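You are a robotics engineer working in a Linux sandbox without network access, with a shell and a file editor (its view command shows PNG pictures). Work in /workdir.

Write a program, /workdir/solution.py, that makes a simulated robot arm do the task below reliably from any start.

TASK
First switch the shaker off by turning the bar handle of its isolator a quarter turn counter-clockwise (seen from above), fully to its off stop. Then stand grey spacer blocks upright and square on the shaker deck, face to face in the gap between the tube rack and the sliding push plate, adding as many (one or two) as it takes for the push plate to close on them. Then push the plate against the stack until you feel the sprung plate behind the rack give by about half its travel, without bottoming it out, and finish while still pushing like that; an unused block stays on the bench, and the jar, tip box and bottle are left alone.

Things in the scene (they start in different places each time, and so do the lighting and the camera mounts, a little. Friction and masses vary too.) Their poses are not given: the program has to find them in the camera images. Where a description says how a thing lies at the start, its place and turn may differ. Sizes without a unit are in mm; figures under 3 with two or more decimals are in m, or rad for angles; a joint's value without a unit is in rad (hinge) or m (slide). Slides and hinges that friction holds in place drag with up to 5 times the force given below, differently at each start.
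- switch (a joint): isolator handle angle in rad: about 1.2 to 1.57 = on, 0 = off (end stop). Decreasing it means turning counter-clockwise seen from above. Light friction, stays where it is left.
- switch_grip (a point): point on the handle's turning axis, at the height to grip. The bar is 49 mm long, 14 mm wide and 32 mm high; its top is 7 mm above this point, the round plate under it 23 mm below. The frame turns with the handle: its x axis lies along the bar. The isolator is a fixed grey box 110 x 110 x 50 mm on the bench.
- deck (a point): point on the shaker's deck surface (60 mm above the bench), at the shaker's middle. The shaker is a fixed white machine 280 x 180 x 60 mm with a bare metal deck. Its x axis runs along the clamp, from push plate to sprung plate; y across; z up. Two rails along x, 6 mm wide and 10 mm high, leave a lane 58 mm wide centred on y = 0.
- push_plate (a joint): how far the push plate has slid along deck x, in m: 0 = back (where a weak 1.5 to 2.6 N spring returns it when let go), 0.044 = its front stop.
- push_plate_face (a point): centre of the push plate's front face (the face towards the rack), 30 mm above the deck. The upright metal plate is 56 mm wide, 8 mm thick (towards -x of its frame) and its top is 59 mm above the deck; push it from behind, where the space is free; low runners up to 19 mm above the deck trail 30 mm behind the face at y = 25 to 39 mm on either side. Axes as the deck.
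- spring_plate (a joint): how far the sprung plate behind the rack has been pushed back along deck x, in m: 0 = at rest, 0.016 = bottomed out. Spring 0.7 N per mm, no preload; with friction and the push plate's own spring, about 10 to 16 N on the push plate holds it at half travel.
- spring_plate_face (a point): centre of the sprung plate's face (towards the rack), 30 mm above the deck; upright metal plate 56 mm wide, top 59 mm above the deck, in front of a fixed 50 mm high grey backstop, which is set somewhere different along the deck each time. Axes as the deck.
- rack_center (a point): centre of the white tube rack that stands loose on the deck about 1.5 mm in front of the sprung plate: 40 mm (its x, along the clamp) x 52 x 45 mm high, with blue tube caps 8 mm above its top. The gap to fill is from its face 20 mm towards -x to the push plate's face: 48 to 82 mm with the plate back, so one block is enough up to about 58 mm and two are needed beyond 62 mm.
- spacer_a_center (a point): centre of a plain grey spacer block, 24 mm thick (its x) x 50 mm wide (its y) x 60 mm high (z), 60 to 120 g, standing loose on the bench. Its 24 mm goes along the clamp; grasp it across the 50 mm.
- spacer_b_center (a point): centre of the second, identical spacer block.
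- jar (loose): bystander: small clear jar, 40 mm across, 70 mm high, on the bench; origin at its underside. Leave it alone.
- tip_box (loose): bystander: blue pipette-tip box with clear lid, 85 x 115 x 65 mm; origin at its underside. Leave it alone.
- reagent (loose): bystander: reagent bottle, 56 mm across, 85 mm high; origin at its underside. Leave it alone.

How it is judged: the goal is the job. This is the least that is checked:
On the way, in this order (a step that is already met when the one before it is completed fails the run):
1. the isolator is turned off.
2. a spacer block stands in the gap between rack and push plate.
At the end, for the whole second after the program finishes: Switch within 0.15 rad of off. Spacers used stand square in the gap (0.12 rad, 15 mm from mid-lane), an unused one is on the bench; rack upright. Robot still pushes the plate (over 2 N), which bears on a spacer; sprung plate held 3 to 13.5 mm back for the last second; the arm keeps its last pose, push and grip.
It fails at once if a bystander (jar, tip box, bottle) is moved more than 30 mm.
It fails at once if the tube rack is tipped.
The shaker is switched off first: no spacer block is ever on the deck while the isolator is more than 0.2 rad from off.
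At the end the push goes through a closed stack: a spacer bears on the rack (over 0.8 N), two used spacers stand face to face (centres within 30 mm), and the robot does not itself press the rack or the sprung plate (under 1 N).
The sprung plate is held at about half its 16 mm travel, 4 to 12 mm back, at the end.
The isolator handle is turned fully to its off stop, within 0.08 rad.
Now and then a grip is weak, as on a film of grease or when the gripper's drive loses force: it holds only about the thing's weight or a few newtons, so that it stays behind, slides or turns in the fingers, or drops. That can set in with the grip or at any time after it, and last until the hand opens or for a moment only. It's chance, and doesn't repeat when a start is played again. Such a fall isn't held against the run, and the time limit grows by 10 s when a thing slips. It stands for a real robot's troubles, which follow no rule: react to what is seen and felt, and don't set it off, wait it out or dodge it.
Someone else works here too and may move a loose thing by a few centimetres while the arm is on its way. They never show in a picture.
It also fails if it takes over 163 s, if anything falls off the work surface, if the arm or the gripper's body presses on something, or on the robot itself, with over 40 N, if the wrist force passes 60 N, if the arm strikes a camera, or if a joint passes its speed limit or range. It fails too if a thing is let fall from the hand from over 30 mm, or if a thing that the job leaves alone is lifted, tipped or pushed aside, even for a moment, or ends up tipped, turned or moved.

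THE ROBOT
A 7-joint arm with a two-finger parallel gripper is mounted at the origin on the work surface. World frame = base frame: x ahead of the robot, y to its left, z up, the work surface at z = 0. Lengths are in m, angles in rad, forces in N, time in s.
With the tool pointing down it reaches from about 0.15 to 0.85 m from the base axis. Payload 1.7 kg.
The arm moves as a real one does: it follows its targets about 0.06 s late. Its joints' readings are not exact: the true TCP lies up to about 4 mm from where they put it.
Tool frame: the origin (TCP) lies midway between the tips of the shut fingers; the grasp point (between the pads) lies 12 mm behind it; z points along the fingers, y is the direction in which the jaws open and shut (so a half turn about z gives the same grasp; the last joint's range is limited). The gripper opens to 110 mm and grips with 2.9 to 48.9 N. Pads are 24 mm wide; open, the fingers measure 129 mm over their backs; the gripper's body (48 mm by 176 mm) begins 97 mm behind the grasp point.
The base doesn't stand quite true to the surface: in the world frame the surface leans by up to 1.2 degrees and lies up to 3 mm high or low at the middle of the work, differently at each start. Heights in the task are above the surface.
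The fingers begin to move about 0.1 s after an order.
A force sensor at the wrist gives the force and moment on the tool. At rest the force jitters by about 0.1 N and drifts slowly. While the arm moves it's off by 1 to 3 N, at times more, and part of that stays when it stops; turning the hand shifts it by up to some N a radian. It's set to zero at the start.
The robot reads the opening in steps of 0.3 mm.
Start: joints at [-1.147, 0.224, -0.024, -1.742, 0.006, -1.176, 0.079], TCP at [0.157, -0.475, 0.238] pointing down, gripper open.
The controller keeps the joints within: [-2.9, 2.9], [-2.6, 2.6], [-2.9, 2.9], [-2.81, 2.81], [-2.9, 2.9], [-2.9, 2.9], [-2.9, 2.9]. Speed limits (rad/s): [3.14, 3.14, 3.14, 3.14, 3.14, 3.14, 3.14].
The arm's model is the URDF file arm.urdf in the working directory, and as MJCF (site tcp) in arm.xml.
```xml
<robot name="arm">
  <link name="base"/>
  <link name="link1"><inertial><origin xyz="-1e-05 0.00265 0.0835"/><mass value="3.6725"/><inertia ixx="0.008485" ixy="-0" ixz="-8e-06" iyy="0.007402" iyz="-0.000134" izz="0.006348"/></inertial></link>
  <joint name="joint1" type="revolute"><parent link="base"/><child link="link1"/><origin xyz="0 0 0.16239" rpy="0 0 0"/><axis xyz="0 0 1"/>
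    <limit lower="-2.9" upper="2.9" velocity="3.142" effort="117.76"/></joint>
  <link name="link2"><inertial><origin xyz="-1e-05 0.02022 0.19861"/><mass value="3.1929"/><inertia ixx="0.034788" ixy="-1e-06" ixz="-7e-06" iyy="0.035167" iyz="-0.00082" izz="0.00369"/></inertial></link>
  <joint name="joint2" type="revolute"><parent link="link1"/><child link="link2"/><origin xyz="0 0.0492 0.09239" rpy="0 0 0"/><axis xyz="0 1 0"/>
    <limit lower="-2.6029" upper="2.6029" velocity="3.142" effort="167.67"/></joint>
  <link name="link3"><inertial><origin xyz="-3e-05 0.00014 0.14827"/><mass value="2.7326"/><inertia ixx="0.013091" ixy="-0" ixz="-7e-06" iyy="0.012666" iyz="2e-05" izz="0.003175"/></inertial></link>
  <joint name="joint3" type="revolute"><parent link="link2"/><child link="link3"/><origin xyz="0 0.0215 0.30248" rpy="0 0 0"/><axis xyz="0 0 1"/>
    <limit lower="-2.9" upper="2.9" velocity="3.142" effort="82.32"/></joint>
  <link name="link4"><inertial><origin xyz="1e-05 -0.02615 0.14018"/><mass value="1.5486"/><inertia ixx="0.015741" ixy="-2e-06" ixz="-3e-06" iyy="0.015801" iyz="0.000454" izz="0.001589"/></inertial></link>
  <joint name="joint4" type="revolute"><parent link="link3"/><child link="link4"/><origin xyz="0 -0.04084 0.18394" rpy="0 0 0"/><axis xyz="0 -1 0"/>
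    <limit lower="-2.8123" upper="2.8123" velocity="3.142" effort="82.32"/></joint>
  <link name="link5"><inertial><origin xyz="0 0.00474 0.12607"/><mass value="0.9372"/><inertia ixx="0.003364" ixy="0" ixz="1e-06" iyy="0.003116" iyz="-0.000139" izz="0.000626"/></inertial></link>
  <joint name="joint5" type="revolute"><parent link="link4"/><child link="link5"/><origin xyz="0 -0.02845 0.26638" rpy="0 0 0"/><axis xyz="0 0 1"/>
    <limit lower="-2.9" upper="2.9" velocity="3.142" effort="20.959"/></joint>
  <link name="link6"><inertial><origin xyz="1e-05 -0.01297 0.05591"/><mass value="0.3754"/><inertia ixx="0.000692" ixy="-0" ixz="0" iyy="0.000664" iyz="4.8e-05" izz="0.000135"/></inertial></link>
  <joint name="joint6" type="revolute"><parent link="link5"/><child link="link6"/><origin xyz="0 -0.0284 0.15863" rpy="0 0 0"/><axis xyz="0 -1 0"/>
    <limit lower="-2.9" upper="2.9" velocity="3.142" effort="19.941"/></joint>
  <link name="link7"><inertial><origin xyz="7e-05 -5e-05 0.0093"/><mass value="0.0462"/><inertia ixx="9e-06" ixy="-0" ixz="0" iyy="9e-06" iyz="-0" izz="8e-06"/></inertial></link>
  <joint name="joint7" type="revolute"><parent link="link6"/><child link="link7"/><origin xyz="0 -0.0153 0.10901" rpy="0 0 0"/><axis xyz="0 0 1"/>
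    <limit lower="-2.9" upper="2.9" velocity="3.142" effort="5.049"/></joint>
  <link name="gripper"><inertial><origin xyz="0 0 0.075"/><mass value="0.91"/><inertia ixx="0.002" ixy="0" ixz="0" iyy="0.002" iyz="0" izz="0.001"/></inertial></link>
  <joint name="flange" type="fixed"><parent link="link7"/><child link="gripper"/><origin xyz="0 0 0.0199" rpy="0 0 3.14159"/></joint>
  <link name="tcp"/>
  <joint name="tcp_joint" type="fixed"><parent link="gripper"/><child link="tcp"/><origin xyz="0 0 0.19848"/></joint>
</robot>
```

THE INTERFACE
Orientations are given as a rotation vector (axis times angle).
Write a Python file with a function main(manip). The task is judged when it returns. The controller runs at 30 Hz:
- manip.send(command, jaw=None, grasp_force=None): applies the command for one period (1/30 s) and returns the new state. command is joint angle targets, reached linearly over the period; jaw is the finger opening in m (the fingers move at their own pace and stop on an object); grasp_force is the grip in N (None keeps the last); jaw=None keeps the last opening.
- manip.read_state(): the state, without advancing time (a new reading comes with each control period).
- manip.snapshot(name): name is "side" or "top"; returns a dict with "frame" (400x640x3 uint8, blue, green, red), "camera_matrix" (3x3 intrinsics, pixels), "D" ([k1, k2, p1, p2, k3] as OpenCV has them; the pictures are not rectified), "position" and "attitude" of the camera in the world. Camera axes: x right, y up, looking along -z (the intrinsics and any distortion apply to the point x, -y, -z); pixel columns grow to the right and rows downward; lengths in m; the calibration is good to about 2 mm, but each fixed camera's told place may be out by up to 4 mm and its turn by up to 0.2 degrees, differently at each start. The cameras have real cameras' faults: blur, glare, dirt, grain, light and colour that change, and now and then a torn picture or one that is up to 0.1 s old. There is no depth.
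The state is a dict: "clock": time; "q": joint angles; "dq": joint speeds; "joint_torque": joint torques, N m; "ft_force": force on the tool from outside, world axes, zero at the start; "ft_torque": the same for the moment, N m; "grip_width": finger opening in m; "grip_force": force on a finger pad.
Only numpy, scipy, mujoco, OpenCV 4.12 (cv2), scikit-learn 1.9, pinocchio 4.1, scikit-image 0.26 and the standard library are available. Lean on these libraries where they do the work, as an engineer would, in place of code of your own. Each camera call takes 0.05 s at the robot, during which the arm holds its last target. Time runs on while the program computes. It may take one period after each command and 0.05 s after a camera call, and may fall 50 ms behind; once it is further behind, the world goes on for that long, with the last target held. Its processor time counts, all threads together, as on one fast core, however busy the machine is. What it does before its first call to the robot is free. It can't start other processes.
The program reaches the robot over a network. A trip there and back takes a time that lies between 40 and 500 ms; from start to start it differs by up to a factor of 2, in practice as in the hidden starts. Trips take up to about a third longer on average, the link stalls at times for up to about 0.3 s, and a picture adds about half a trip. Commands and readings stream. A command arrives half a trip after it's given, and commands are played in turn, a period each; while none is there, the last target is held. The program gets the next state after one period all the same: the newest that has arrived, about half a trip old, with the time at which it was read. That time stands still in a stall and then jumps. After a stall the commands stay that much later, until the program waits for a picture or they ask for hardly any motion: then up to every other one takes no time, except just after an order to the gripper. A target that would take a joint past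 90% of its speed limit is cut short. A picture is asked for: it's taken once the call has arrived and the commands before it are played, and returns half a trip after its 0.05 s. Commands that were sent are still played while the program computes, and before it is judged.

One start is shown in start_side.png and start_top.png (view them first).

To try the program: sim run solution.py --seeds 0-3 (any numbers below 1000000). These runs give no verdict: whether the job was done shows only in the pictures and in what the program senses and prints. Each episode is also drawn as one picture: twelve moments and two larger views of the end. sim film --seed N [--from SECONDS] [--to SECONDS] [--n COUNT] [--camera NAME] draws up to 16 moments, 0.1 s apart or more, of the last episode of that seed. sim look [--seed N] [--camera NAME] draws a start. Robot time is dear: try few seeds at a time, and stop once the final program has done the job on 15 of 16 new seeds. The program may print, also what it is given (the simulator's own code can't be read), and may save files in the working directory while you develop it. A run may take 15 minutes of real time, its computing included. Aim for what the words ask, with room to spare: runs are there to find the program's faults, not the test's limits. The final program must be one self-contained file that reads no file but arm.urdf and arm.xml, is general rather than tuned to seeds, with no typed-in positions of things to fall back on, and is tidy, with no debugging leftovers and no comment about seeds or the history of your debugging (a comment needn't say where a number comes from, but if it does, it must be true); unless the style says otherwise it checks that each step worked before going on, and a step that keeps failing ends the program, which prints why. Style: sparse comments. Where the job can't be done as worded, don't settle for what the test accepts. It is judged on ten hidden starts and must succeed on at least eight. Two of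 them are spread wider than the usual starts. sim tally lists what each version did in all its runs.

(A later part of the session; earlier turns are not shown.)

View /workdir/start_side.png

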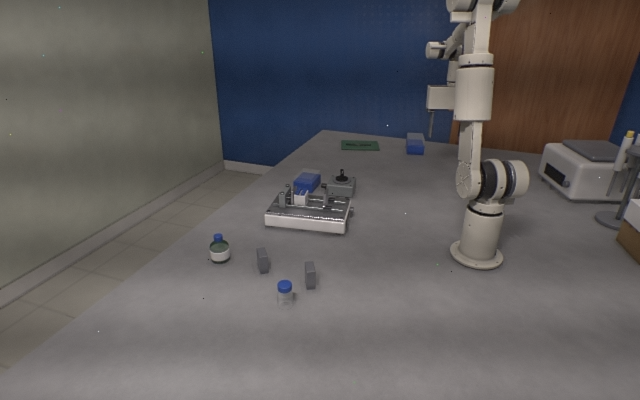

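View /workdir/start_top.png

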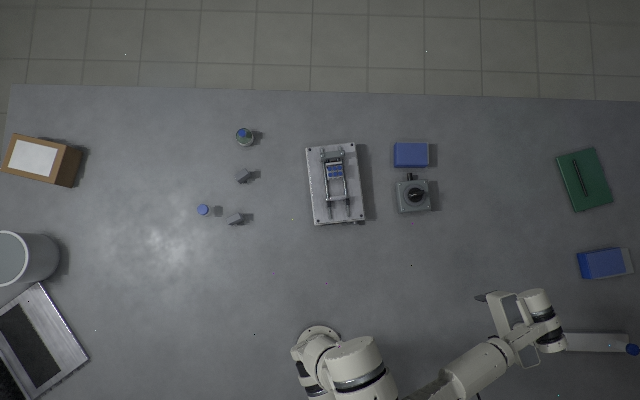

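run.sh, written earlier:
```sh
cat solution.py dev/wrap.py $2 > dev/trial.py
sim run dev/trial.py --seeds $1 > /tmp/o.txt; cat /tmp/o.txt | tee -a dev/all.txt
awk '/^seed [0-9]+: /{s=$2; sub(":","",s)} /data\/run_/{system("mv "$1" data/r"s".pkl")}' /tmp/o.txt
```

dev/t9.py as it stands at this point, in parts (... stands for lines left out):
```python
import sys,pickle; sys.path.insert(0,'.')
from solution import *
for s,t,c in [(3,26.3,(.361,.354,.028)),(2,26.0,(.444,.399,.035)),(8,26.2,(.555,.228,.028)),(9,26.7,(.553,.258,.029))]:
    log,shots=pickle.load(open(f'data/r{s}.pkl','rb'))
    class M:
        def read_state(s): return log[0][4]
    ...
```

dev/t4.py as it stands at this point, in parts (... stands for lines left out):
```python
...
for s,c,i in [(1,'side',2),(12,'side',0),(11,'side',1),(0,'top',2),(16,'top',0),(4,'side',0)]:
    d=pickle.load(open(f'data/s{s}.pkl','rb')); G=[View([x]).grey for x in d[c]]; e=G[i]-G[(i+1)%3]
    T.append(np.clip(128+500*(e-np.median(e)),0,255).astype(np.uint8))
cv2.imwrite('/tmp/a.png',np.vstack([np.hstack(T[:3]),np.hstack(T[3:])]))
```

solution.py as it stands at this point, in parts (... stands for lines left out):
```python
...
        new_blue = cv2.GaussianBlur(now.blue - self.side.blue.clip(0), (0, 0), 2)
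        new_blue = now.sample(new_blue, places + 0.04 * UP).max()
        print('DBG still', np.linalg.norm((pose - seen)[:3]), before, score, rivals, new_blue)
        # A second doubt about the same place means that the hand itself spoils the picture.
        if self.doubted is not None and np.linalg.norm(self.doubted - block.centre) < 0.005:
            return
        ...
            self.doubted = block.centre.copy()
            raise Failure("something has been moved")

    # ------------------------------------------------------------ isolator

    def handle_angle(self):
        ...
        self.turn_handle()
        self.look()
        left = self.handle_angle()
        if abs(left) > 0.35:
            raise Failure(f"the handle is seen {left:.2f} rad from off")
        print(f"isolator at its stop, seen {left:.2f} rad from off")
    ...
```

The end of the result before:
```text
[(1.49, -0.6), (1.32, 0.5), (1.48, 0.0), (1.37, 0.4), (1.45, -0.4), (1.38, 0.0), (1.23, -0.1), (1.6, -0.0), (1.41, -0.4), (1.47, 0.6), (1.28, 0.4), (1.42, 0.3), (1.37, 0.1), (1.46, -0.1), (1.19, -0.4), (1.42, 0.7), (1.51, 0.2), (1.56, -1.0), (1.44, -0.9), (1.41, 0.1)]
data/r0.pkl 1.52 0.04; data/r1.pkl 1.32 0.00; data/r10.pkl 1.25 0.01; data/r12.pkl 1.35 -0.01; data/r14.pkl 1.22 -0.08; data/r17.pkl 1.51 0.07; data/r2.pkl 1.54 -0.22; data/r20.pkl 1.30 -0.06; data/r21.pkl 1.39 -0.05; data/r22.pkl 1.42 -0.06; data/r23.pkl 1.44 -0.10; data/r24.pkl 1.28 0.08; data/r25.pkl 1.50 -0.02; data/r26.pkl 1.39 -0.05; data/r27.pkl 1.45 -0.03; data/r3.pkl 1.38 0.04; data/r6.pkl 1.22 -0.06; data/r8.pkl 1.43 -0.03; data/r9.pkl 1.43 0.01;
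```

```bash
cd /workdir; python - <<'E'
s=open('solution.py').read()
def rep(a,b):
    global s
    assert a in s,a
    s=s.replace(a,b)
a=s.index("        # A second doubt"); b=s.index("    # ------------------------------------------------------------ isolator")
s=s[:a]+'''        rival = max(rivals, default=0)
        doubt = np.linalg.norm((pose - seen)[:3]) > 0.0035 or score < 0.45 * before or rival > 0.34 or new_blue > 0.2
        # The same doubt twice over means that the hand itself spoils the picture.
        repeated = self.doubted is not None and np.linalg.norm(self.doubted - block.centre) < 0.005
        if rival > max(score, 0.3) or (doubt and not repeated):
            self.doubted = block.centre.copy()
            raise Failure("something has been moved")

'''+s[b:]
rep("if abs(left) > 0.35:","if not -0.5 < left < 0.3:")
open('solution.py','w').write(s)
E
bash dev/run.sh 20,28-30 | grep -v "DBG \(\[\|offset\|track\)" | cut -c1-200
cat > dev/t12.py <<'E'
import sys; sys.path.insert(0,'.')
from solution import *
import pickle
T=[]
for s in sys.argv[1:]:
    log,shots=pickle.load(open(f'data/r{s}.pkl','rb')); top=View([x[3] for x in shots[:2]]); deck=find_deck(top); r=find_rack(top,deck)[0]; side=View([shots[2][3]]); side.shift+=align_side(side,deck,r); end=View([shots[-2][3]],side.shift)
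    X,Z=np.meshgrid(span(.11,.0004),-span(.045,.0004)); P=deck.world(np.stack([X+.0,X*0+.026,Z+.035],-1))
    im=[np.exp(v.sample(v.grey,P)) for v in (side,end)]; T.append(np.vstack([(255*(a-a.min())/np.ptp(a)).astype(np.uint8) for a in im]))
    Q=plane_grid([r,0,0],.02,.015,.001).reshape(-1,3); Q=np.c_[Q[:,0]+.004,Q[:,1]*0+.026,Q[:,1]+.035]
    D=np.arange(0,.02,.00025); c=[np.corrcoef(side.sample(side.grey,deck.world(Q)),end.sample(end.grey,deck.world(Q+[d,0,0])))[0,1] for d in D]; print(s,'rack moved %.1f mm'%(1e3*D[np.argmax(c)]),max(c))
cv2.imwrite('/tmp/a.png',np.vstack([np.hstack(T[:2]),np.hstack(T[2:])]))
E
python dev/t12.py 20 28 29 30
```

View /tmp/a.png

```bash
cd /workdir; cat solution.py
```

```text
seed 20: ran (84.82 s, 2.59 s of it while the program computed)
  peaks (forces smoothed over 0.04 s; joint_speed as a share of its limit): {'wrist_N': 18.05, 'joint_speed': 0.63}; upsets: ['spacer_a was moved 26 mm at 16.1 s']
  printed:
    0.0 gap 61.8 mm: 2 block(s)
    9.8 DBG drag 0.17396487724804638 0.5152419198124268 -0.018928248801910463 0.013936
    12.5 isolator at its stop, seen -0.10 rad from off
    12.5 DBG first [(array([0.395 , 0.2256, 0.0258]), 0.47), (array([0.5384, 0.1815, 0.0255]), 0.45), (array([0.4304, 0.2389, 0.0319]), 0.24), (array([0.6332, 0.0947, 0.0302]), 0.23), (array([0.5957, 
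    24.7 DBG still 0.0005000000000000004 0.53197 0.5361397 [0.31066513, 0.26743507] 0.0049109426
    41.9 DBG land 0.0006221929963476369 True
    49.6 DBG still 0.0007071067811865874 0.5766523 0.53050727 [0.23857029] 0.004026016
    67.0 DBG land -0.002136508284537847 True
    79.5 DBG closed 0.015299999999999992 0.015564156529428108 0.004175982856606309 2.417710034771662
    82.0 holding 8.8 N: the sprung plate is back 7.8 mm by travel, 8.1 mm by force
    data/run_1799220258_20107.pkl
seed 28: ran (64.78 s, 1.7 s of it while the program computed)
  peaks (forces smoothed over 0.04 s; joint_speed as a share of its limit): {'wrist_N': 20.74, 'joint_speed': 0.63}
  printed:
    0.0 gap 49.8 mm: 1 block(s)
    11.2 DBG drag 0.07658888654133979 0.5031619669454589 -0.006835764603208894 0.013936
    14.0 isolator at its stop, seen -0.06 rad from off
    14.0 DBG first [(array([0.4685, 0.3234, 0.0301]), 0.52), (array([0.3764, 0.4531, 0.0294]), 0.51), (array([ 0.4238, -0.4343,  0.0305]), 0.22), (array([ 0.3209, -0.4076,  0.0279]), 0.22), (array([0.
    27.1 DBG still 0.0 0.5540502 0.55711067 [0.1950452] 0.0076407352
    45.0 DBG land 0.00014445515200697812 True
    59.1 DBG closed 0.027299999999999998 0.027751385874042335 0.003941003669979197 2.8636242693572695
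    61.6 holding 9.5 N: the sprung plate is back 7.8 mm by travel, 8.5 mm by force
    data/run_1799220246_20108.pkl
seed 29: ran (65.18 s, 1.58 s of it while the program computed)
  peaks (forces smoothed over 0.04 s; joint_speed as a share of its limit): {'wrist_N': 20.76, 'joint_speed': 0.63}
  printed:
    0.0 gap 51.8 mm: 1 block(s)
    11.7 DBG drag 0.08013281528336293 0.47964718100602616 -0.008282883685978959 0.013936
    14.7 isolator at its stop, seen 0.12 rad from off
    14.7 DBG first [(array([0.4553, 0.2913, 0.0282]), 0.43), (array([0.495 , 0.2199, 0.0278]), 0.38), (array([0.4919, 0.1955, 0.0363]), 0.18), (array([ 0.46  , -0.1363,  0.0313]), 0.18), (array([0.500
    27.8 DBG still 0.0007071067811865482 0.5093862 0.49867898 [0.15539446] 0.0027337642
    45.2 DBG land 0.006167325057667039 True
    59.4 DBG closed 0.0293 0.030145689655142832 0.003718487690137438 2.653999783940821
    62.0 holding 8.7 N: the sprung plate is back 7.8 mm by travel, 7.7 mm by force
    data/run_1799220247_20109.pkl
seed 30: ran (79.73 s, 5.71 s of it while the program computed)
  peaks (forces smoothed over 0.04 s; joint_speed as a share of its limit): {'wrist_N': 17.4, 'joint_speed': 0.64}
  printed:
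    0.0 gap 73.0 mm: 2 block(s)
    10.4 DBG drag 0.18082709970902364 0.5878196984022487 -0.009432465483986796 0.013936
    13.1 isolator at its stop, seen -0.06 rad from off
    13.1 DBG first [(array([0.5603, 0.2509, 0.0252]), 0.47), (array([ 0.5068, -0.3733,  0.0343]), 0.27), (array([0.425 , 0.0873, 0.0259]), 0.23), (array([0.4759, 0.2025, 0.0284]), 0.21), (array([0.601
    25.1 DBG still 0.0007071067811865089 0.501575 0.45459044 [0.22304791, 0.14851886] 0.0031747941
    42.4 DBG land -0.0032890428237567493 True
    45.8 Trying again: no spacer block is to be seen
    52.0 DBG still 0.0025000000000000577 0.2192258 0.19196324 [0.16396537, 0.15315387] 0.0010943632
    56.0 Trying again: the fingers closed to 1 mm, not 60 mm
    61.7 DBG still 0.0021213203435596836 0.23239943 0.2039575 [0.14545189, 0.15751164] 0.0014700413
    65.3 Trying again: the fingers closed to 52 mm, not 60 mm
    67.1 Trying again: there is no room to grasp a block
    69.5 Trying again: there is no room to grasp a block
    72.0 Trying again: there is no room to grasp a block
    74.5 Stopped: there is no room to grasp a block
    data/run_1799220264_20111.pkl
seed 20 drawn, picture: /workdir/pics/film_50_20.png
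seed 28 drawn, picture: /workdir/pics/film_50_28.png
seed 29 drawn, picture: /workdir/pics/film_50_29.png
seed 30 drawn, picture: /workdir/pics/film_50_30.png
4 run
20 rack moved 8.0 mm 0.7611490022255989
28 rack moved 9.5 mm 0.6003246618479682
29 rack moved 8.5 mm 0.9609726045639537
30 rack moved 0.0 mm 0.7699242109514995
```

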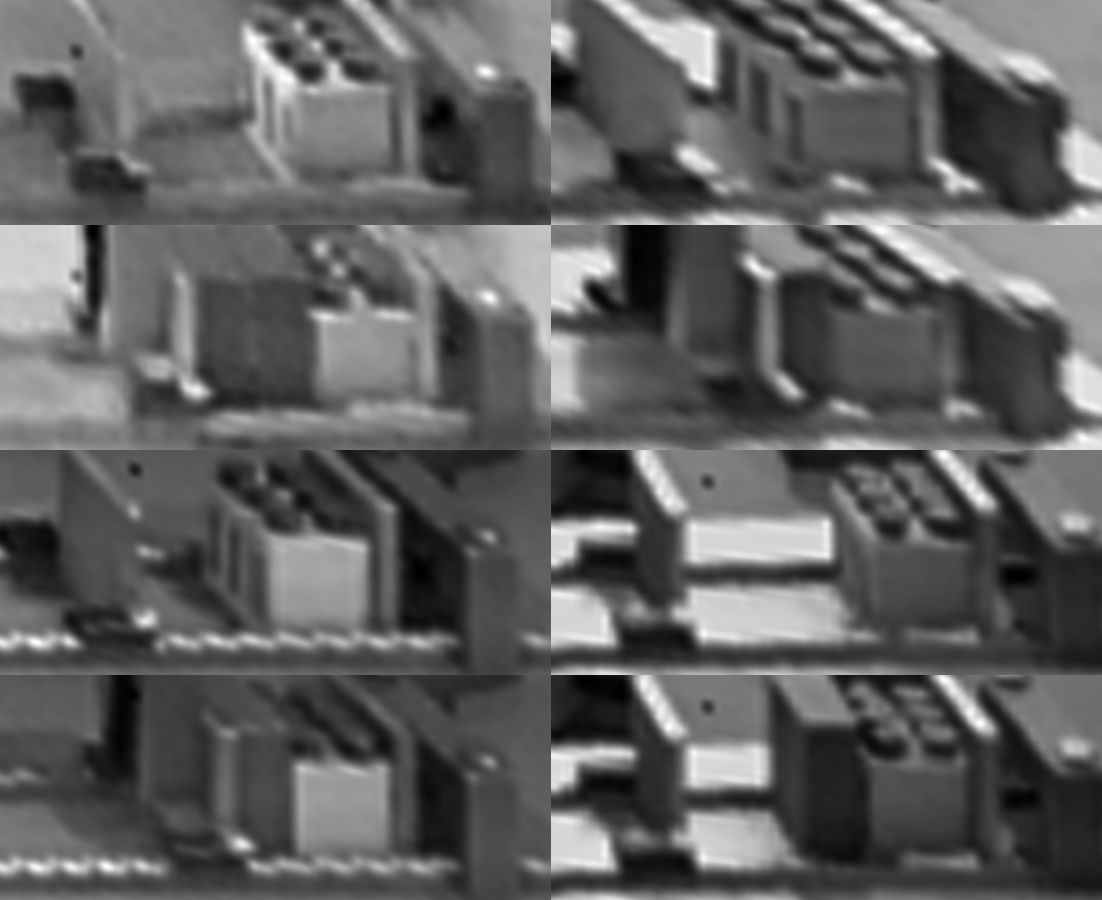

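```text
import itertools
from dataclasses import dataclass, replace

import cv2
import mujoco
import numpy as np
from scipy.spatial.distance import cdist
from scipy.spatial.transform import Rotation

cv2.setNumThreads(1)

DT = 1 / 30
UP = np.array([0.0, 0.0, 1.0])
BLOCK = np.array([0.024, 0.050, 0.060])
RESTS = BLOCK, BLOCK[[0, 2, 1]], BLOCK[[1, 2, 0]]  # upright, on edge, flat
DECK_HEIGHT = 0.060
DECK_SCREWS = np.array([[i * 0.1265, j * 0.075, 0] for i in (-1, 1) for j in (-1, 1)])
PLATE_FACE = -0.055  # deck x of the push plate's face at rest
KNOB_HEIGHT = 0.056  # outline of the isolator's round plate
BAR_TOP = 0.035  # above that outline


class Failure(Exception):
    pass


def rot_z(angle):
    return Rotation.from_euler("z", angle).as_matrix()


def wrap(angle, period=2 * np.pi):
    return (angle + period / 2) % period - period / 2


# ---------------------------------------------------------------- pictures

class View:
    """One camera's picture, with its calibration and an alignment shift in pixels."""

    def __init__(self, shots, shift=(0, 0)):
        shot = shots[0]
        self.K, self.D = np.asarray(shot["camera_matrix"]), np.asarray(shot["D"])
        self.position = np.asarray(shot["position"])
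        self.R = Rotation.from_rotvec(shot["attitude"]).as_matrix() * [1, -1, -1]
        self.shift = np.array(shift, float)
        image = np.mean([s["frame"] for s in shots], axis=0, dtype=np.float32) + 8
        self.grey = np.log(image.mean(axis=2))
        b, g, r = cv2.split(image)
        blue = (b - r) / (b + r)
        self.blue = blue - np.median(blue[100:350:4, 150:450:4])
        self.white = np.log(np.minimum(np.minimum(b, g), r))
        self.sharp, self.soft = self._gradient(0.6), self._gradient(1.1)
        slope = cv2.magnitude(*cv2.split(self.sharp))
        self.texture = slope / (slope + 0.05)
        self.busy = cv2.GaussianBlur(cv2.magnitude(*cv2.split(self.soft)).clip(0, 0.04), (0, 0), 5)

    def _gradient(self, sigma):
        smooth = cv2.GaussianBlur(self.grey, (0, 0), sigma)
        return cv2.merge([cv2.Sobel(smooth, -1, dx, 1 - dx, ksize=1, scale=0.5) for dx in (1, 0)])

    def project(self, points):
        c = ((points - self.position) @ self.R).astype(np.float32)
        x, y = c[..., 0] / c[..., 2], c[..., 1] / c[..., 2]
        k1, k2, p1, p2, k3 = self.D.tolist()
        r2 = x * x + y * y
        f = 1 + r2 * (k1 + r2 * (k2 + r2 * k3))
        u = x * f + 2 * p1 * x * y + p2 * (r2 + 2 * x * x)
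        v = y * f + p1 * (r2 + 2 * y * y) + 2 * p2 * x * y
        return (np.stack([u, v], -1) * np.diag(self.K)[:2] + self.K[:2, 2] + self.shift).astype(np.float32)

    def unproject(self, pixel, z):
        x, y = cv2.undistortPoints((np.array(pixel) - self.shift).reshape(1, 1, 2), self.K, self.D).ravel()
        ray = self.R @ [x, y, 1]
        return self.position + ray * (z - self.position[2]) / ray[2]

    def sample(self, image, points, mode=cv2.INTER_CUBIC):
        return read(image, self.project(points), mode)


def read(image, pixels, mode=cv2.INTER_CUBIC):
    flat = pixels.reshape(1, -1, 2)
    parts = [cv2.remap(image, flat[:, i:i + 32000], None, mode, borderMode=cv2.BORDER_REPLICATE)[0]
             for i in range(0, flat.shape[1], 32000)]
    return np.concatenate(parts).reshape(pixels.shape[:-1] + image.shape[2:])


def span(half, step):
    n = round(half / step)
    return np.arange(-n, n + 1) * step


def plane_grid(centre, half_x, half_y, step):
    x, y = np.meshgrid(span(half_x, step), span(half_y, step), indexing="ij")
    return np.stack([x, y, 0 * x], -1) + centre


def workspace(z, step):
    return plane_grid([0.5, 0, z], 0.33, 0.6, step)


def climb(score, start, steps, scales):
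    """Pattern search, for a score that takes many parameter rows at once."""
    moves = np.array(list(itertools.product((0, -1, 1), repeat=len(start)))) * steps
    for scale in scales:
        rows = start + moves * scale
        fit = score(rows)
        start = rows[fit.argmax()]
    return start, fit.max()


def peaks(points, fit, spacing, count):
    fit, found = np.array(fit, float), []
    while len(found) < count and np.isfinite(fit.max()):
        found.append(fit.argmax())
        fit[np.linalg.norm(points - points[found[-1]], axis=1) < spacing] = -np.inf
    return found


def edge_contrast(gradient, a, b, count, mode=cv2.INTER_CUBIC):
    """Brightness slope across and along each pixel segment a-b, at `count` places."""
    d = b - a
    t = np.linspace(0.15, 0.85, count, dtype=np.float32)[:, None]
    g = read(gradient, a[..., None, :] + t * d[..., None, :], mode)
    d = d / (np.hypot(d[..., :1], d[..., 1:]) + 1e-6)
    return g[..., 0] * d[..., 1:] - g[..., 1] * d[..., :1], g[..., 0] * d[..., :1] + g[..., 1] * d[..., 1:]


CORNERS = np.array(list(itertools.product((-0.5, 0.5), repeat=3)))
EDGES = np.array([(i, j) for i in range(8) for j in range(i) if np.abs(CORNERS[i] - CORNERS[j]).sum() == 1])
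FACES = np.vstack([np.eye(3), -np.eye(3)])
EDGE_ON_FACE = FACES @ CORNERS[EDGES].mean(axis=1).T > 0.4
FACE_CORNERS = np.array([np.flatnonzero(CORNERS @ normal > 0) for normal in FACES])


def box_score(view, centres, rotations, size, coarse=False, plain=0.0):
    """How well each box pose's visible edges lie on edges of the picture, less `plain` times its faces' texture."""
    centres, rotations = np.reshape(centres, (-1, 3)), np.reshape(rotations, (-1, 3, 3))
    pixels = view.project(centres[:, None] + (CORNERS * size) @ rotations.transpose(0, 2, 1))
    eye = np.einsum("nij,ni->nj", rotations, view.position - centres)
    facing = (eye @ FACES.T - np.tile(size, 2) / 2).clip(0)
    a, b = pixels[:, EDGES[:, 0]], pixels[:, EDGES[:, 1]]
    how = (view.soft, 3, cv2.INTER_LINEAR) if coarse else (view.sharp, 7, cv2.INTER_CUBIC)
    across, along = edge_contrast(how[0], a, b, *how[1:])
    steady = np.abs((across / (np.abs(across) + 2 * np.abs(along) + 0.02)).mean(axis=-1))
    weight = ((facing > 0) @ EDGE_ON_FACE) * np.sqrt(np.linalg.norm(b - a, axis=-1))
    score = (steady * weight).sum(axis=1) / weight.sum(axis=1)
    if plain:
        corners = pixels[:, FACE_CORNERS]
        inner = 0.4 * corners + 0.6 * corners.mean(axis=2, keepdims=True)
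        area = (facing / np.tile(size, 2)) ** 2
        texture = read(view.texture, inner, cv2.INTER_LINEAR).mean(axis=2)
        score -= plain * (texture * area).sum(axis=1) / area.sum(axis=1)
    return score


# ---------------------------------------------------------------- finding things

@dataclass
class Frame:
    origin: np.ndarray
    yaw: float

    def world(self, local):
        return self.origin + np.asarray(local) @ rot_z(self.yaw).T

    def local(self, world):
        return (world - self.origin) @ rot_z(self.yaw)


def dark_spots(view):
    return cv2.GaussianBlur(cv2.morphologyEx(view.grey, cv2.MORPH_BLACKHAT, np.ones((5, 5))), (0, 0), 0.75)


def find_deck(top):
    """The deck from its four dark corner screws; the rack is at its +x end."""
    spots = dark_spots(top)
    step = 0.003
    grid = workspace(DECK_HEIGHT, step)
    flat = top.sample(spots, grid, cv2.INTER_LINEAR)
    guesses = []
    for yaw in span(np.pi / 2, 0.02):
        offsets = np.round(DECK_SCREWS @ rot_z(yaw).T / step).astype(int)[:, :2]
        fit = np.sqrt(np.sort([np.roll(flat, -o, (0, 1)) for o in offsets], axis=0)[:2].clip(0)).sum(axis=0)
        i = np.unravel_index(fit.argmax(), fit.shape)
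        outline = box_score(top, grid[i] - 0.022 * UP, rot_z(yaw), [0.28, 0.18, 0.036], True)[0]
        guesses.append((fit[i] * outline, *grid[i][:2], yaw))

    def frame(p):
        return Frame(np.array([p[0], p[1], DECK_HEIGHT]), p[2])

    def score(rows):
        return np.sqrt(top.sample(spots, np.array([frame(p).world(DECK_SCREWS) for p in rows])).clip(0)).sum(axis=1)

    (x, y, yaw), _ = climb(score, np.array(max(guesses)[1:]), [0.002, 0.002, 0.012], (1, 0.5, 0.5, 0.25, 0.12, 0.06))
    return max(frame([x, y, yaw]), frame([x, y, wrap(yaw + np.pi)]), key=lambda deck: find_rack(top, deck)[1])


def find_rack(top, deck):
    """Deck x of the rack's centre, from its six blue caps, and their blueness."""
    caps = np.array([[i * 0.01, j * 0.017, 0.053] for i in (-1, 1) for j in (-1, 0, 1)])
    blue = cv2.GaussianBlur(top.blue, (0, 0), 1.0)
    grid = plane_grid([0.03, 0, 0], 0.04, 0.004, 0.0004).reshape(-1, 3)
    fit = top.sample(blue, deck.world(grid[:, None] + caps)).mean(axis=1)
    return grid[fit.argmax(), 0], fit.max()


def align_side(side, deck, rack):
    """The pixel shift that makes the side camera agree with the top one about the deck's screws and the rack."""
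    smooth = cv2.GaussianBlur(side.grey, (0, 0), 0.9)
    xx, yy, xy = (cv2.Sobel(smooth, -1, *order, scale=0.25) for order in ((2, 0), (0, 2), (1, 1)))
    spots = ((xx + yy) / 2 - np.hypot((xx - yy) / 2, xy)).clip(0, 0.05)
    shifts = plane_grid(0, 5, 5, 0.2).reshape(-1, 3)[:, :2].astype(np.float32)
    near = np.sign(deck.local(side.position)[1])
    weight = np.where(DECK_SCREWS[:, 1] * near > 0, 1.0, 0.5)
    fits = []
    for slope in span(0.02, 0.005):
        screws = side.project(deck.world(DECK_SCREWS + np.outer(DECK_SCREWS[:, 0], slope * UP)))
        fits.append(np.sqrt(read(spots, screws + shifts[:, None]).clip(0)) @ weight)
    caps, wall = (read(cv2.GaussianBlur(side.blue, (0, 0), 1.0), shifts[:, None] + side.project(
        deck.world([[rack + x, near * y, z] for x in (-0.01, 0.01)]))) for y, z in ((0.017, 0.05), (0.026, 0.038)))
    fit = np.max(fits, axis=0) + (caps.min(axis=1) - wall.max(axis=1)) - 0.002 * (shifts ** 2).sum(axis=1)
    align_side.dbg = [(shifts[i], fit[i]) for i in peaks(shifts, fit, 2, 2)]
    return shifts[fit.argmax()]


def circle(radius, count=16):
    angles = np.arange(count) * 2 * np.pi / count
    return radius * np.stack([np.cos(angles), np.sin(angles), 0 * angles], -1)


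def dark_disc(view, centres):
    """Contrast of the isolator's black round plate against its grey surround, all the way round."""
    centres = np.reshape(centres, (-1, 1, 3))
    inner, outer = (view.sample(view.grey, centres + circle(r), cv2.INTER_LINEAR) for r in (0.021, 0.031))
    return np.sort(outer - inner, axis=1)[:, 2:11].mean(axis=1)


def rim(view, centres, radius):
    ring = view.project(np.reshape(centres, (-1, 1, 3)) + circle(radius, 24))
    across, along = edge_contrast(view.sharp, ring, np.roll(ring, 1, axis=1), 2)
    return np.abs((across / (np.abs(across) + np.abs(along) + 0.1)).mean(axis=(1, 2)))


def find_isolator(top, side, deck):
    """A frame on the round plate whose x axis lies as the bar will when off."""
    grid = workspace(KNOB_HEIGHT, 0.004).reshape(-1, 3)
    grid = grid[(np.abs(deck.local(grid)[:, :2]) > [0.19, 0.14]).any(axis=1)]
    fit = dark_disc(top, grid) - top.sample(top.blue, grid).clip(0)
    bright = cv2.GaussianBlur(cv2.morphologyEx(top.white, cv2.MORPH_TOPHAT, np.ones((5, 5))), (0, 0), 0.7)
    yaws = span(np.pi / 4, 0.01)
    screws = circle(0.0625, 4) @ rot_z(yaws + np.pi / 4).transpose(0, 2, 1) - 0.005 * UP

    def plate(centres):
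        return 2 * rim(top, centres, 0.026) + rim(side, centres, 0.026)

    guesses = []
    for i in peaks(grid, fit, 0.01, 8):
        ray = np.array([top.unproject(top.project(grid[i]), KNOB_HEIGHT + dz) for dz in span(0.012, 0.002)])
        centre, roundness = climb(plate, ray[dark_disc(side, ray).argmax()], 0.002, (1, 1, 0.5, 0.5, 0.25, 0.12))
        middles = np.tile(centre - (KNOB_HEIGHT - 0.025) * UP, (len(yaws), 1))
        casing = np.sqrt(top.sample(bright, centre + screws).clip(0)).mean(axis=1)
        casing += sum(box_score(view, middles, rot_z(yaws), [0.11, 0.11, 0.05]) for view in (top, side))
        guesses.append((roundness + 2 * casing.max(), centre, yaws[casing.argmax()]))
    fit, centre, yaw = max(guesses, key=lambda guess: guess[0])
    if fit < 2.8:
        raise Failure("the isolator is not to be seen")
    # On is 1.2 to 1.57 rad short of off, which tells the box's two axes apart.
    off = bar_yaw(top, side, centre) + 1.39
    return Frame(centre, off + wrap(yaw - off, np.pi / 2))


def bar_yaw(top, side, centre):
    """Direction of the handle's bar, give or take a half turn, from its outline and the bright line on top."""
    yaws = span(np.pi / 2, 0.02)
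    bright = top.white - cv2.GaussianBlur(top.white, (0, 0), 1.3)
    line = np.outer(span(0.019, 0.003), [1, 0, 0]) @ rot_z(yaws).transpose(0, 2, 1) + BAR_TOP * UP
    fits = []
    for offset in plane_grid(0, 0.0015, 0.0015, 0.0015).reshape(-1, 3):
        middles = np.tile(centre + offset + (BAR_TOP - 0.015) * UP, (len(yaws), 1))
        fits.append([np.sqrt(top.sample(bright, centre + offset + line).clip(0)).mean(axis=1)]
                    + [box_score(view, middles, rot_z(yaws), [0.049, 0.014, 0.030]) for view in (top, side)])
    return yaws[np.max(fits, axis=0).sum(axis=0).argmax()]


@dataclass(eq=False)
class Block:
    centre: np.ndarray
    yaw: float
    size: np.ndarray  # as it lies: shorter and longer horizontal side, height
    score: float = 0.0
    grip_width: float = 0.0
    grip_height: float = 0.0  # of the fingertips above its underside

    @property
    def on_deck(self):
        return self.foot[2] > DECK_HEIGHT / 2

    @property
    def foot(self):
        return self.centre - self.size[2] / 2 * UP

    @property
    def pose(self):
        return np.r_[self.centre, self.yaw]

    @property
    def upright(self):
        return self.size[2] == BLOCK[2]

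    def discs(self):
        radius = self.size[0] / 2
        along = np.linspace(-1, 1, 4) * (self.size[1] / 2 - 0.7 * radius)
        return np.c_[self.centre[:2] + np.outer(along, rot_z(self.yaw)[:2, 1]), [1.15 * radius] * 4]


def block_score(views, poses, size, coarse=False):
    total = 0
    for view, weight in views:
        blue = (view.sample(view.blue, poses[:, :3]) - 0.08).clip(0, 0.2)
        total = total + weight * (box_score(view, poses[:, :3], rot_z(poses[:, 3]), size, coarse, 0.5) - blue)
    return total


def refine_block(views, pose, size):
    steps = [0.003, 0.003, 0.002, 0.15]
    pose, _ = climb(lambda p: block_score(views, p, size, True), pose, steps, (1, 0.7))
    pose, score = climb(lambda p: block_score(views, p, size), pose, steps, (0.7, 0.7, 0.5, 0.35, 0.25, 0.15))
    return Block(pose[:3], pose[3], size, score)


def search_blocks(views, places, size, count, without=()):
    """The likeliest blocks resting on `places`; what the pictures `without` show as well counts for less."""
    if not len(places):
        return []
    places = places + size[2] / 2 * UP
    yaws = np.arange(10) * np.pi / 10
    poses = np.c_[np.tile(places, (len(yaws), 1)), np.repeat(yaws, len(places))]
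    fit = block_score(views, poses, size, True) - 0.5 * np.clip(block_score(without, poses, size, True), 0, 1)
    blocks = [refine_block(views, poses[i], size) for i in peaks(poses[:, :3], fit, 0.012, count)]
    for block in blocks:
        block.score -= 0.5 * np.clip(block_score(without, block.pose[None], size), 0, 1).item()
< truncated lines 342-784 >
...s, 80), torque, wrap(off - arm.tip_yaw), arm.width)
        arm.set_jaw(arm.width + 0.012)
        if len(yaws) > 2 and np.ptp(np.unwrap(yaws)) > 0.8:
            # The jaws were centred on the axis at every angle, which locates it in the arm's own frame.
            across = rot_z(np.array(yaws))[:, :2, 1]
            self.offset[:2] = np.linalg.lstsq(across, (across * (tips - knob)[:, :2]).sum(axis=1))[0]
            print('DBG offset', self.offset)
        if not stopped:
            raise Failure("the handle's off stop was not felt")

    # ------------------------------------------------------------ room to work

    def room(self, points, blocks, on_deck=False):
        """Horizontal distance from each point to the nearest thing that stands on the bench or deck."""
        points = np.reshape(points, (-1, 3))
        discs = np.vstack([[0, 0, 0.25], self.bystanders] + [block.discs() for block in blocks])
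        room = (cdist(points[:, :2], discs[:, :2]) - discs[:, 2]).min(axis=1)
        boxes = [(self.deck, 0, [0.143, 0.09]), (self.isolator, 0, [0.06, 0.06])]
        if on_deck:
            boxes = [(self.deck, PLATE_FACE - 0.004, [0.004, 0.028]), (self.deck, self.rack, [0.02, 0.026]),
                     (self.deck, self.rack + 0.048, [0.028, 0.042])]
            boxes += [(self.deck, x, BLOCK[:2] / 2) for x in self.stack]
        for frame, x, half in boxes:
            beyond = np.abs(frame.local(points)[:, :2] - [x, 0]) - half
            room = np.minimum(room, np.linalg.norm(beyond.clip(0), axis=1) + beyond.max(axis=1).clip(None, 0))
        return room

    def others(self, block):
        return [other for other in self.blocks if other is not block]

    def finger_room(self, block, axis):
        """Free space behind the fingers when they close on the block along its own x (0) or y (1)."""
        reach = block.size[axis] / 2 + FINGER
        backs = np.array([[side * reach, t, 0] for side in (-1, 1) for t in (-PAD / 2, 0, PAD / 2)])
        backs = Frame(block.centre, block.yaw).world(backs[:, [axis, 1 - axis, 2]])
        return self.room(backs, self.others(block), block.on_deck).min()

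    def opening(self, block, axis):
        return block.size[axis] + 2 * np.clip(self.finger_room(block, axis) / 2, 0.006, 0.014)

    def free_spots(self, block, radius):
        """Places with `radius` of free bench round them, nearest first, where both cameras see well."""
        spots = workspace(0, 0.01).reshape(-1, 3)
        near_side = (spots[:, 1] - self.deck.origin[1]) * np.sign(self.side.position[1]) > 0.08
        spots = spots[near_side & (np.linalg.norm(spots, axis=1) < 0.68) & (spots[:, 0] > 0.28)]
        cramped = (radius - self.room(spots, self.others(block))).clip(0)
        return spots[peaks(spots, -np.linalg.norm((spots - block.centre)[:, :2], axis=1) - 10 * cramped, 0.03, 20)]

    def lean_for(self, block, centre, yaw):
        """A tool yaw and lean with which the hand has room to take the toppled block at this pose, if any."""
        hand = np.array([[x, k * y, 0] for x, y in ((0.04, 0.04), (0.08, 0.09), (0.12, 0.09)) for k in span(1, 0.5)])
        yaw = nearest_yaw(yaw + np.pi / 2, bearing(centre))
        for yaw, side in itertools.product((yaw, yaw - np.copysign(np.pi, yaw - bearing(centre))), (-1, 1)):
            room = self.room(Frame(centre, yaw).world(hand * side), self.others(block)).min()
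            if room > 0.005 and self.arm.can_lean(centre, yaw, side * LEAN):
                return yaw, side * LEAN
        return None

    # ------------------------------------------------------------ handling blocks

    def handle_block(self):
        """Take the next step towards a full stack and an otherwise empty deck."""
        strays = [block for block in self.blocks if block.on_deck]
        if strays:
            block = max(strays, key=lambda b: self.deck.local(b.centre)[0])
            return self.reseat(block) if self.fits_stack(block) else self.relocate(block)
        if not self.blocks:
            raise Failure("no spacer block is to be seen")
        block = max(self.blocks, key=lambda b: b.upright + 10 * min(self.finger_room(b, 1), 0.025) + b.score)
        if not block.upright:
            return self.stand_up(block)
        if self.finger_room(block, 0) < 0.012 and self.finger_room(block, 1) > self.finger_room(block, 0):
            return self.relocate(block)
        self.pick(block)
        self.place()

    def hover(self, block, axis, yaw):
        point = block.centre + self.offset
        self.arm.jaw = self.opening(block, axis)
        self.go(point, yaw)
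        self.arm.move(np.r_[point[:2], HOVER_HEIGHT + block.on_deck * 0.04])
        self.check_unmoved(block)

    def grasp(self, block, axis):
        point = block.foot + self.offset + max(block.size[2] / 2, 0.017) * UP
        self.lower(point)
        width = self.arm.close(30)
        if not -0.003 < width - block.size[axis] < (0.025 if block.on_deck else 0.003):
            self.arm.set_jaw(width + 0.015)
            raise Failure(f"the fingers closed to {width * 1000:.0f} mm, not {block.size[axis] * 1000:.0f} mm")
        self.held = block
        block.grip_width, block.grip_height = width, self.arm.pose[2] - block.foot[2]

    def release(self):
        self.arm.jaw, self.held = self.held.grip_width + 0.02, None
        self.arm.wait(0.4)

    def dropped(self):
        return self.arm.width < self.held.grip_width - 0.004

    def check_held(self):
        if self.dropped():
            raise Failure("the block slipped from the fingers")

    def land(self, surface):
        """Lower the held block until it stands. The grip is light, so it slides rather than being forced down."""
        arm, height = self.arm, surface + self.held.grip_height
        self.check_held()
        arm.grip = 7
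        arm.settle()
        touching = arm.feels(UP, 4)

        def done():
            return touching() or self.dropped()

        if not arm.move(np.r_[arm.pose[:2], min(arm.pose[2], height + 0.04)], speed=0.035, until=done):
            if not arm.wait_for(done, 0.3):
                arm.creep((height - 0.014 - arm.pose[2]) * UP, 0.011, done)
        contact = arm.tip[2]
        arm.move(np.r_[arm.pose[:2], contact])
        arm.grip = 20
        print('DBG land', contact - height, touching())
        self.check_held()
        if contact > height + 0.036:
            raise Failure("the block met something on the way down")

    def set_aside(self, spot, yaw=None, tilt=None):
        """Stand the held block on the bench at `spot`."""
        block = self.held
        bench = 0.0 if block.on_deck else block.foot[2]
        if not self.go(spot + self.offset, yaw, until=self.dropped):
            self.arm.move(np.r_[self.arm.pose[:2], bench + block.grip_height + 0.07], tilt=tilt, until=self.dropped)
        self.land(bench)
        self.release()
        block.centre = spot + (bench + block.size[2] / 2) * UP

    def relocate(self, block):
        axis = max((0, 1), key=lambda axis: self.finger_room(block, axis))
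        if self.finger_room(block, axis) < 0.001:
            raise Failure("there is no room to grasp a block")
        self.hover(block, axis, nearest_yaw(block.yaw + np.pi / 2 * (1 - axis), bearing(block.centre)))
        self.grasp(block, axis)
        self.move_to_open_bench(axis)

    def move_to_open_bench(self, axis):
        """Set the held block down with its long side across the arm's reach, where it can be stood up if need be."""
        block = self.held
        spots = self.free_spots(block, 0.1)
        spot = next((s for s in spots if block.upright or self.lean_for(block, s + 0.015 * UP, bearing(s))), spots[0])
        self.set_aside(spot, nearest_yaw(bearing(spot) + np.pi / 2 * (1 - axis), self.arm.pose[3]))

    def stand_up(self, block):
        """Grasp a toppled block with the hand leaning one way, and set it down leaning the other."""
        lean = self.lean_for(block, block.centre, block.yaw)
        if not lean or self.finger_room(block, 0) < 0.012:
            return self.relocate(block)
        yaw, tilt = lean
        for spot, turn in itertools.product(self.free_spots(block, 0.11), (-np.pi / 2, np.pi / 2)):
            if self.arm.can_lean(spot + 0.03 * UP, bearing(spot) + turn, -tilt):
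                break
        else:
            raise Failure("there is nowhere to stand a toppled block up")
        self.hover(block, 0, yaw)
        self.arm.move(tilt=tilt)
        self.grasp(block, 0)
        block.centre, block.size, block.grip_height = block.foot + BLOCK[2] / 2 * UP, BLOCK, BLOCK[2] / 2
        self.set_aside(spot, bearing(spot) + turn, -tilt)

    def pick(self, block):
        """Take the block across its width. A first grip across its thickness centres it for that."""
        arm = self.arm
        wide = nearest_yaw(block.yaw, self.deck.yaw)
        turn = np.copysign(np.pi / 2, bearing(block.centre) - wide)
        self.hover(block, 0, wide + turn)
        self.grasp(block, 0)
        if self.finger_room(block, 1) < 0.018:
            block.yaw = wide = self.deck.yaw
            self.set_aside(self.free_spots(block, 0.08)[0], wide + turn)
        else:
            self.release()
        arm.move(np.r_[arm.pose[:2], HOVER_HEIGHT])
        arm.jaw = self.opening(block, 1)
        arm.move(yaw=wide)
        self.grasp(block, 1)

    def place(self):
        """Stand the held block in the middle of what is left of the gap, coming in from the side."""
        arm, lane = self.arm, self.lane
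        middle, above = (PLATE_FACE + self.gap_end) / 2, TRAVEL_HEIGHT - DECK_HEIGHT
        beside = lane.world([middle, np.copysign(0.08, lane.local(arm.pose[:3])[1]), above])
        if not self.go(beside, lane.yaw, until=self.dropped):
            arm.move(lane.world([middle, 0, above]), speed=0.15, until=self.dropped)
        self.land(lane.origin[2])
        self.seat()

    def seat(self):
        """Let go of the block in the gap; the first of two goes up against the rack to leave room."""
        arm, lane = self.arm, self.lane
        if len(self.stack) + 1 < self.needed:
            arm.shift(0.003 * UP)
            arm.move(lane.world([self.rack - 0.019 - BLOCK[0] / 2, 0, lane.local(arm.pose[:3])[2]]), speed=0.04)
            arm.shift(-0.003 * UP)
        self.stack.append(lane.local(arm.pose[:3])[0])
        self.release()

    def fits_stack(self, block):
        x, y, _ = self.deck.local(block.centre)
        return (len(self.stack) < self.needed and block.upright and PLATE_FACE < x < self.gap_end
                and abs(y) < 0.025 and abs(wrap(block.yaw - self.deck.yaw, np.pi)) < 0.35)

    def reseat(self, block):
        """Square up a block that fell into the gap."""
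        arm, lane = self.arm, self.lane
        x, y, _ = self.deck.local(block.centre)
        x = np.clip(x, PLATE_FACE + PAD / 2 + 0.003, self.gap_end - PAD / 2 - 0.002)
        block.centre = self.deck.world([x, y, BLOCK[2] / 2])
        arm.jaw = 0.085
        self.go(block.centre + self.offset, lane.yaw)
        self.grasp(block, 1)
        if block.grip_width > BLOCK[1] + 0.005:
            block.size = RESTS[1]
            return self.move_to_open_bench(1)
        arm.shift(0.014 * UP)
        arm.move(lane.world([x, 0, BLOCK[2] / 2 + 0.014]))
        self.land(lane.origin[2])
        self.seat()

    # ------------------------------------------------------------ clamp

    def feel_clamp(self):
        """Locate the lane for the arm: sideways by gripping the push plate, lengthways by touching its face."""
        arm, (ahead, left, _) = self.arm, rot_z(self.deck.yaw).T
        plate = self.lane.world([PLATE_FACE - 0.004, 0, 0.040])
        arm.jaw = 0.088
        self.go(plate, self.deck.yaw)
        self.lower(plate)
        arm.close(15)
        for _ in range(10):
            arm.give_way()
        across, width = self.lane.local(arm.tip)[1], arm.width
        arm.set_jaw(0.07)
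        if abs(width - 0.056) > 0.002:
            raise Failure("the fingers did not close on the push plate")
        self.offset += across * left
        arm.move(self.lane.world([PLATE_FACE + 0.022, 0, 0.040]))
        arm.set_jaw(0.034)
        touched = arm.creep(-0.025 * ahead, 0.008, arm.feels(ahead, 4))
        if touched:
            self.offset += (self.lane.local(arm.tip)[0] - PAD / 2 - PLATE_FACE) * ahead
        arm.move(self.lane.world([PLATE_FACE + 0.018, 0, 0.040]))
        print('DBG offset', self.offset, width)
        if not touched:
            raise Failure("the push plate's face was not felt")

    def push(self):
        arm, ahead = self.arm, rot_z(self.deck.yaw)[:, 0]
        behind = self.lane.world([PLATE_FACE - 0.008 - PAD / 2, 0, 0.028])
        closed = self.gap - len(self.stack) * BLOCK[0] + RACK_PLAY
        trace = []

        def travel():
            return (arm.tip - behind) @ ahead

        def force():
            return (zero - arm.wrench()[:3]) @ ahead

        def jammed():
            trace.append((travel(), force()))
            return force() > 20

        def advance(to, speed):
            length = to - (arm.pose[:3] - behind) @ ahead
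            return arm.creep(length * ahead, speed, jammed, linger=0.7)

        def give_up(reason):
            arm.move(behind - 0.012 * ahead, speed=0.05)
            self.stack, self.reference = [], self.untouched
            raise Failure(reason)

        arm.jaw, arm.grip = 0.02, 20
        self.go(behind - 0.012 * ahead, self.deck.yaw)
        self.lower(behind - 0.012 * ahead)
        zero = arm.wrench(5)[:3]
        if advance(closed - 0.006, 0.012) or advance(closed + 0.005, 0.005):
            give_up("the push plate jammed")
        sliding = np.median([f for x, f in trace if closed - 0.007 < x < closed - 0.0025])

        def give():
            return (force() - sliding - RACK_DRAG) / SPRING_RATE

        felt = travel() - give()
        print('DBG closed', closed, felt, give(), sliding)
        if give() < 0.0005 or abs(felt - closed) > 0.005:
            give_up("the sprung plate was not felt where the stack should close")
        # Friction blurs where the spring starts, so the measured gap has an equal say.
        closed = (closed + felt) / 2
        target = min(closed + HALF_TRAVEL, PLATE_TRAVEL - 0.0007)
        for _ in range(4):
            if target - travel() > 0.0003 and arm.creep((target - travel()) * ahead, 0.005, jammed, linger=0.8):
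                give_up("the push plate jammed")
        print('DBG', [(round(x * 1e3, 1), round(f, 1)) for x, f in np.array(trace).tolist()[::8]])
        if not 0.004 < give() < 0.012:
            give_up(f"the push of {force():.1f} N does not match half travel")
        print(f"holding {force():.1f} N: the sprung plate is back {(travel() - closed) * 1000:.1f} mm "
              f"by travel, {give() * 1000:.1f} mm by force")


def main(manip):
    try:
        Job(manip).run()
    except Failure as failure:
        print(f"Stopped: {failure}")
```

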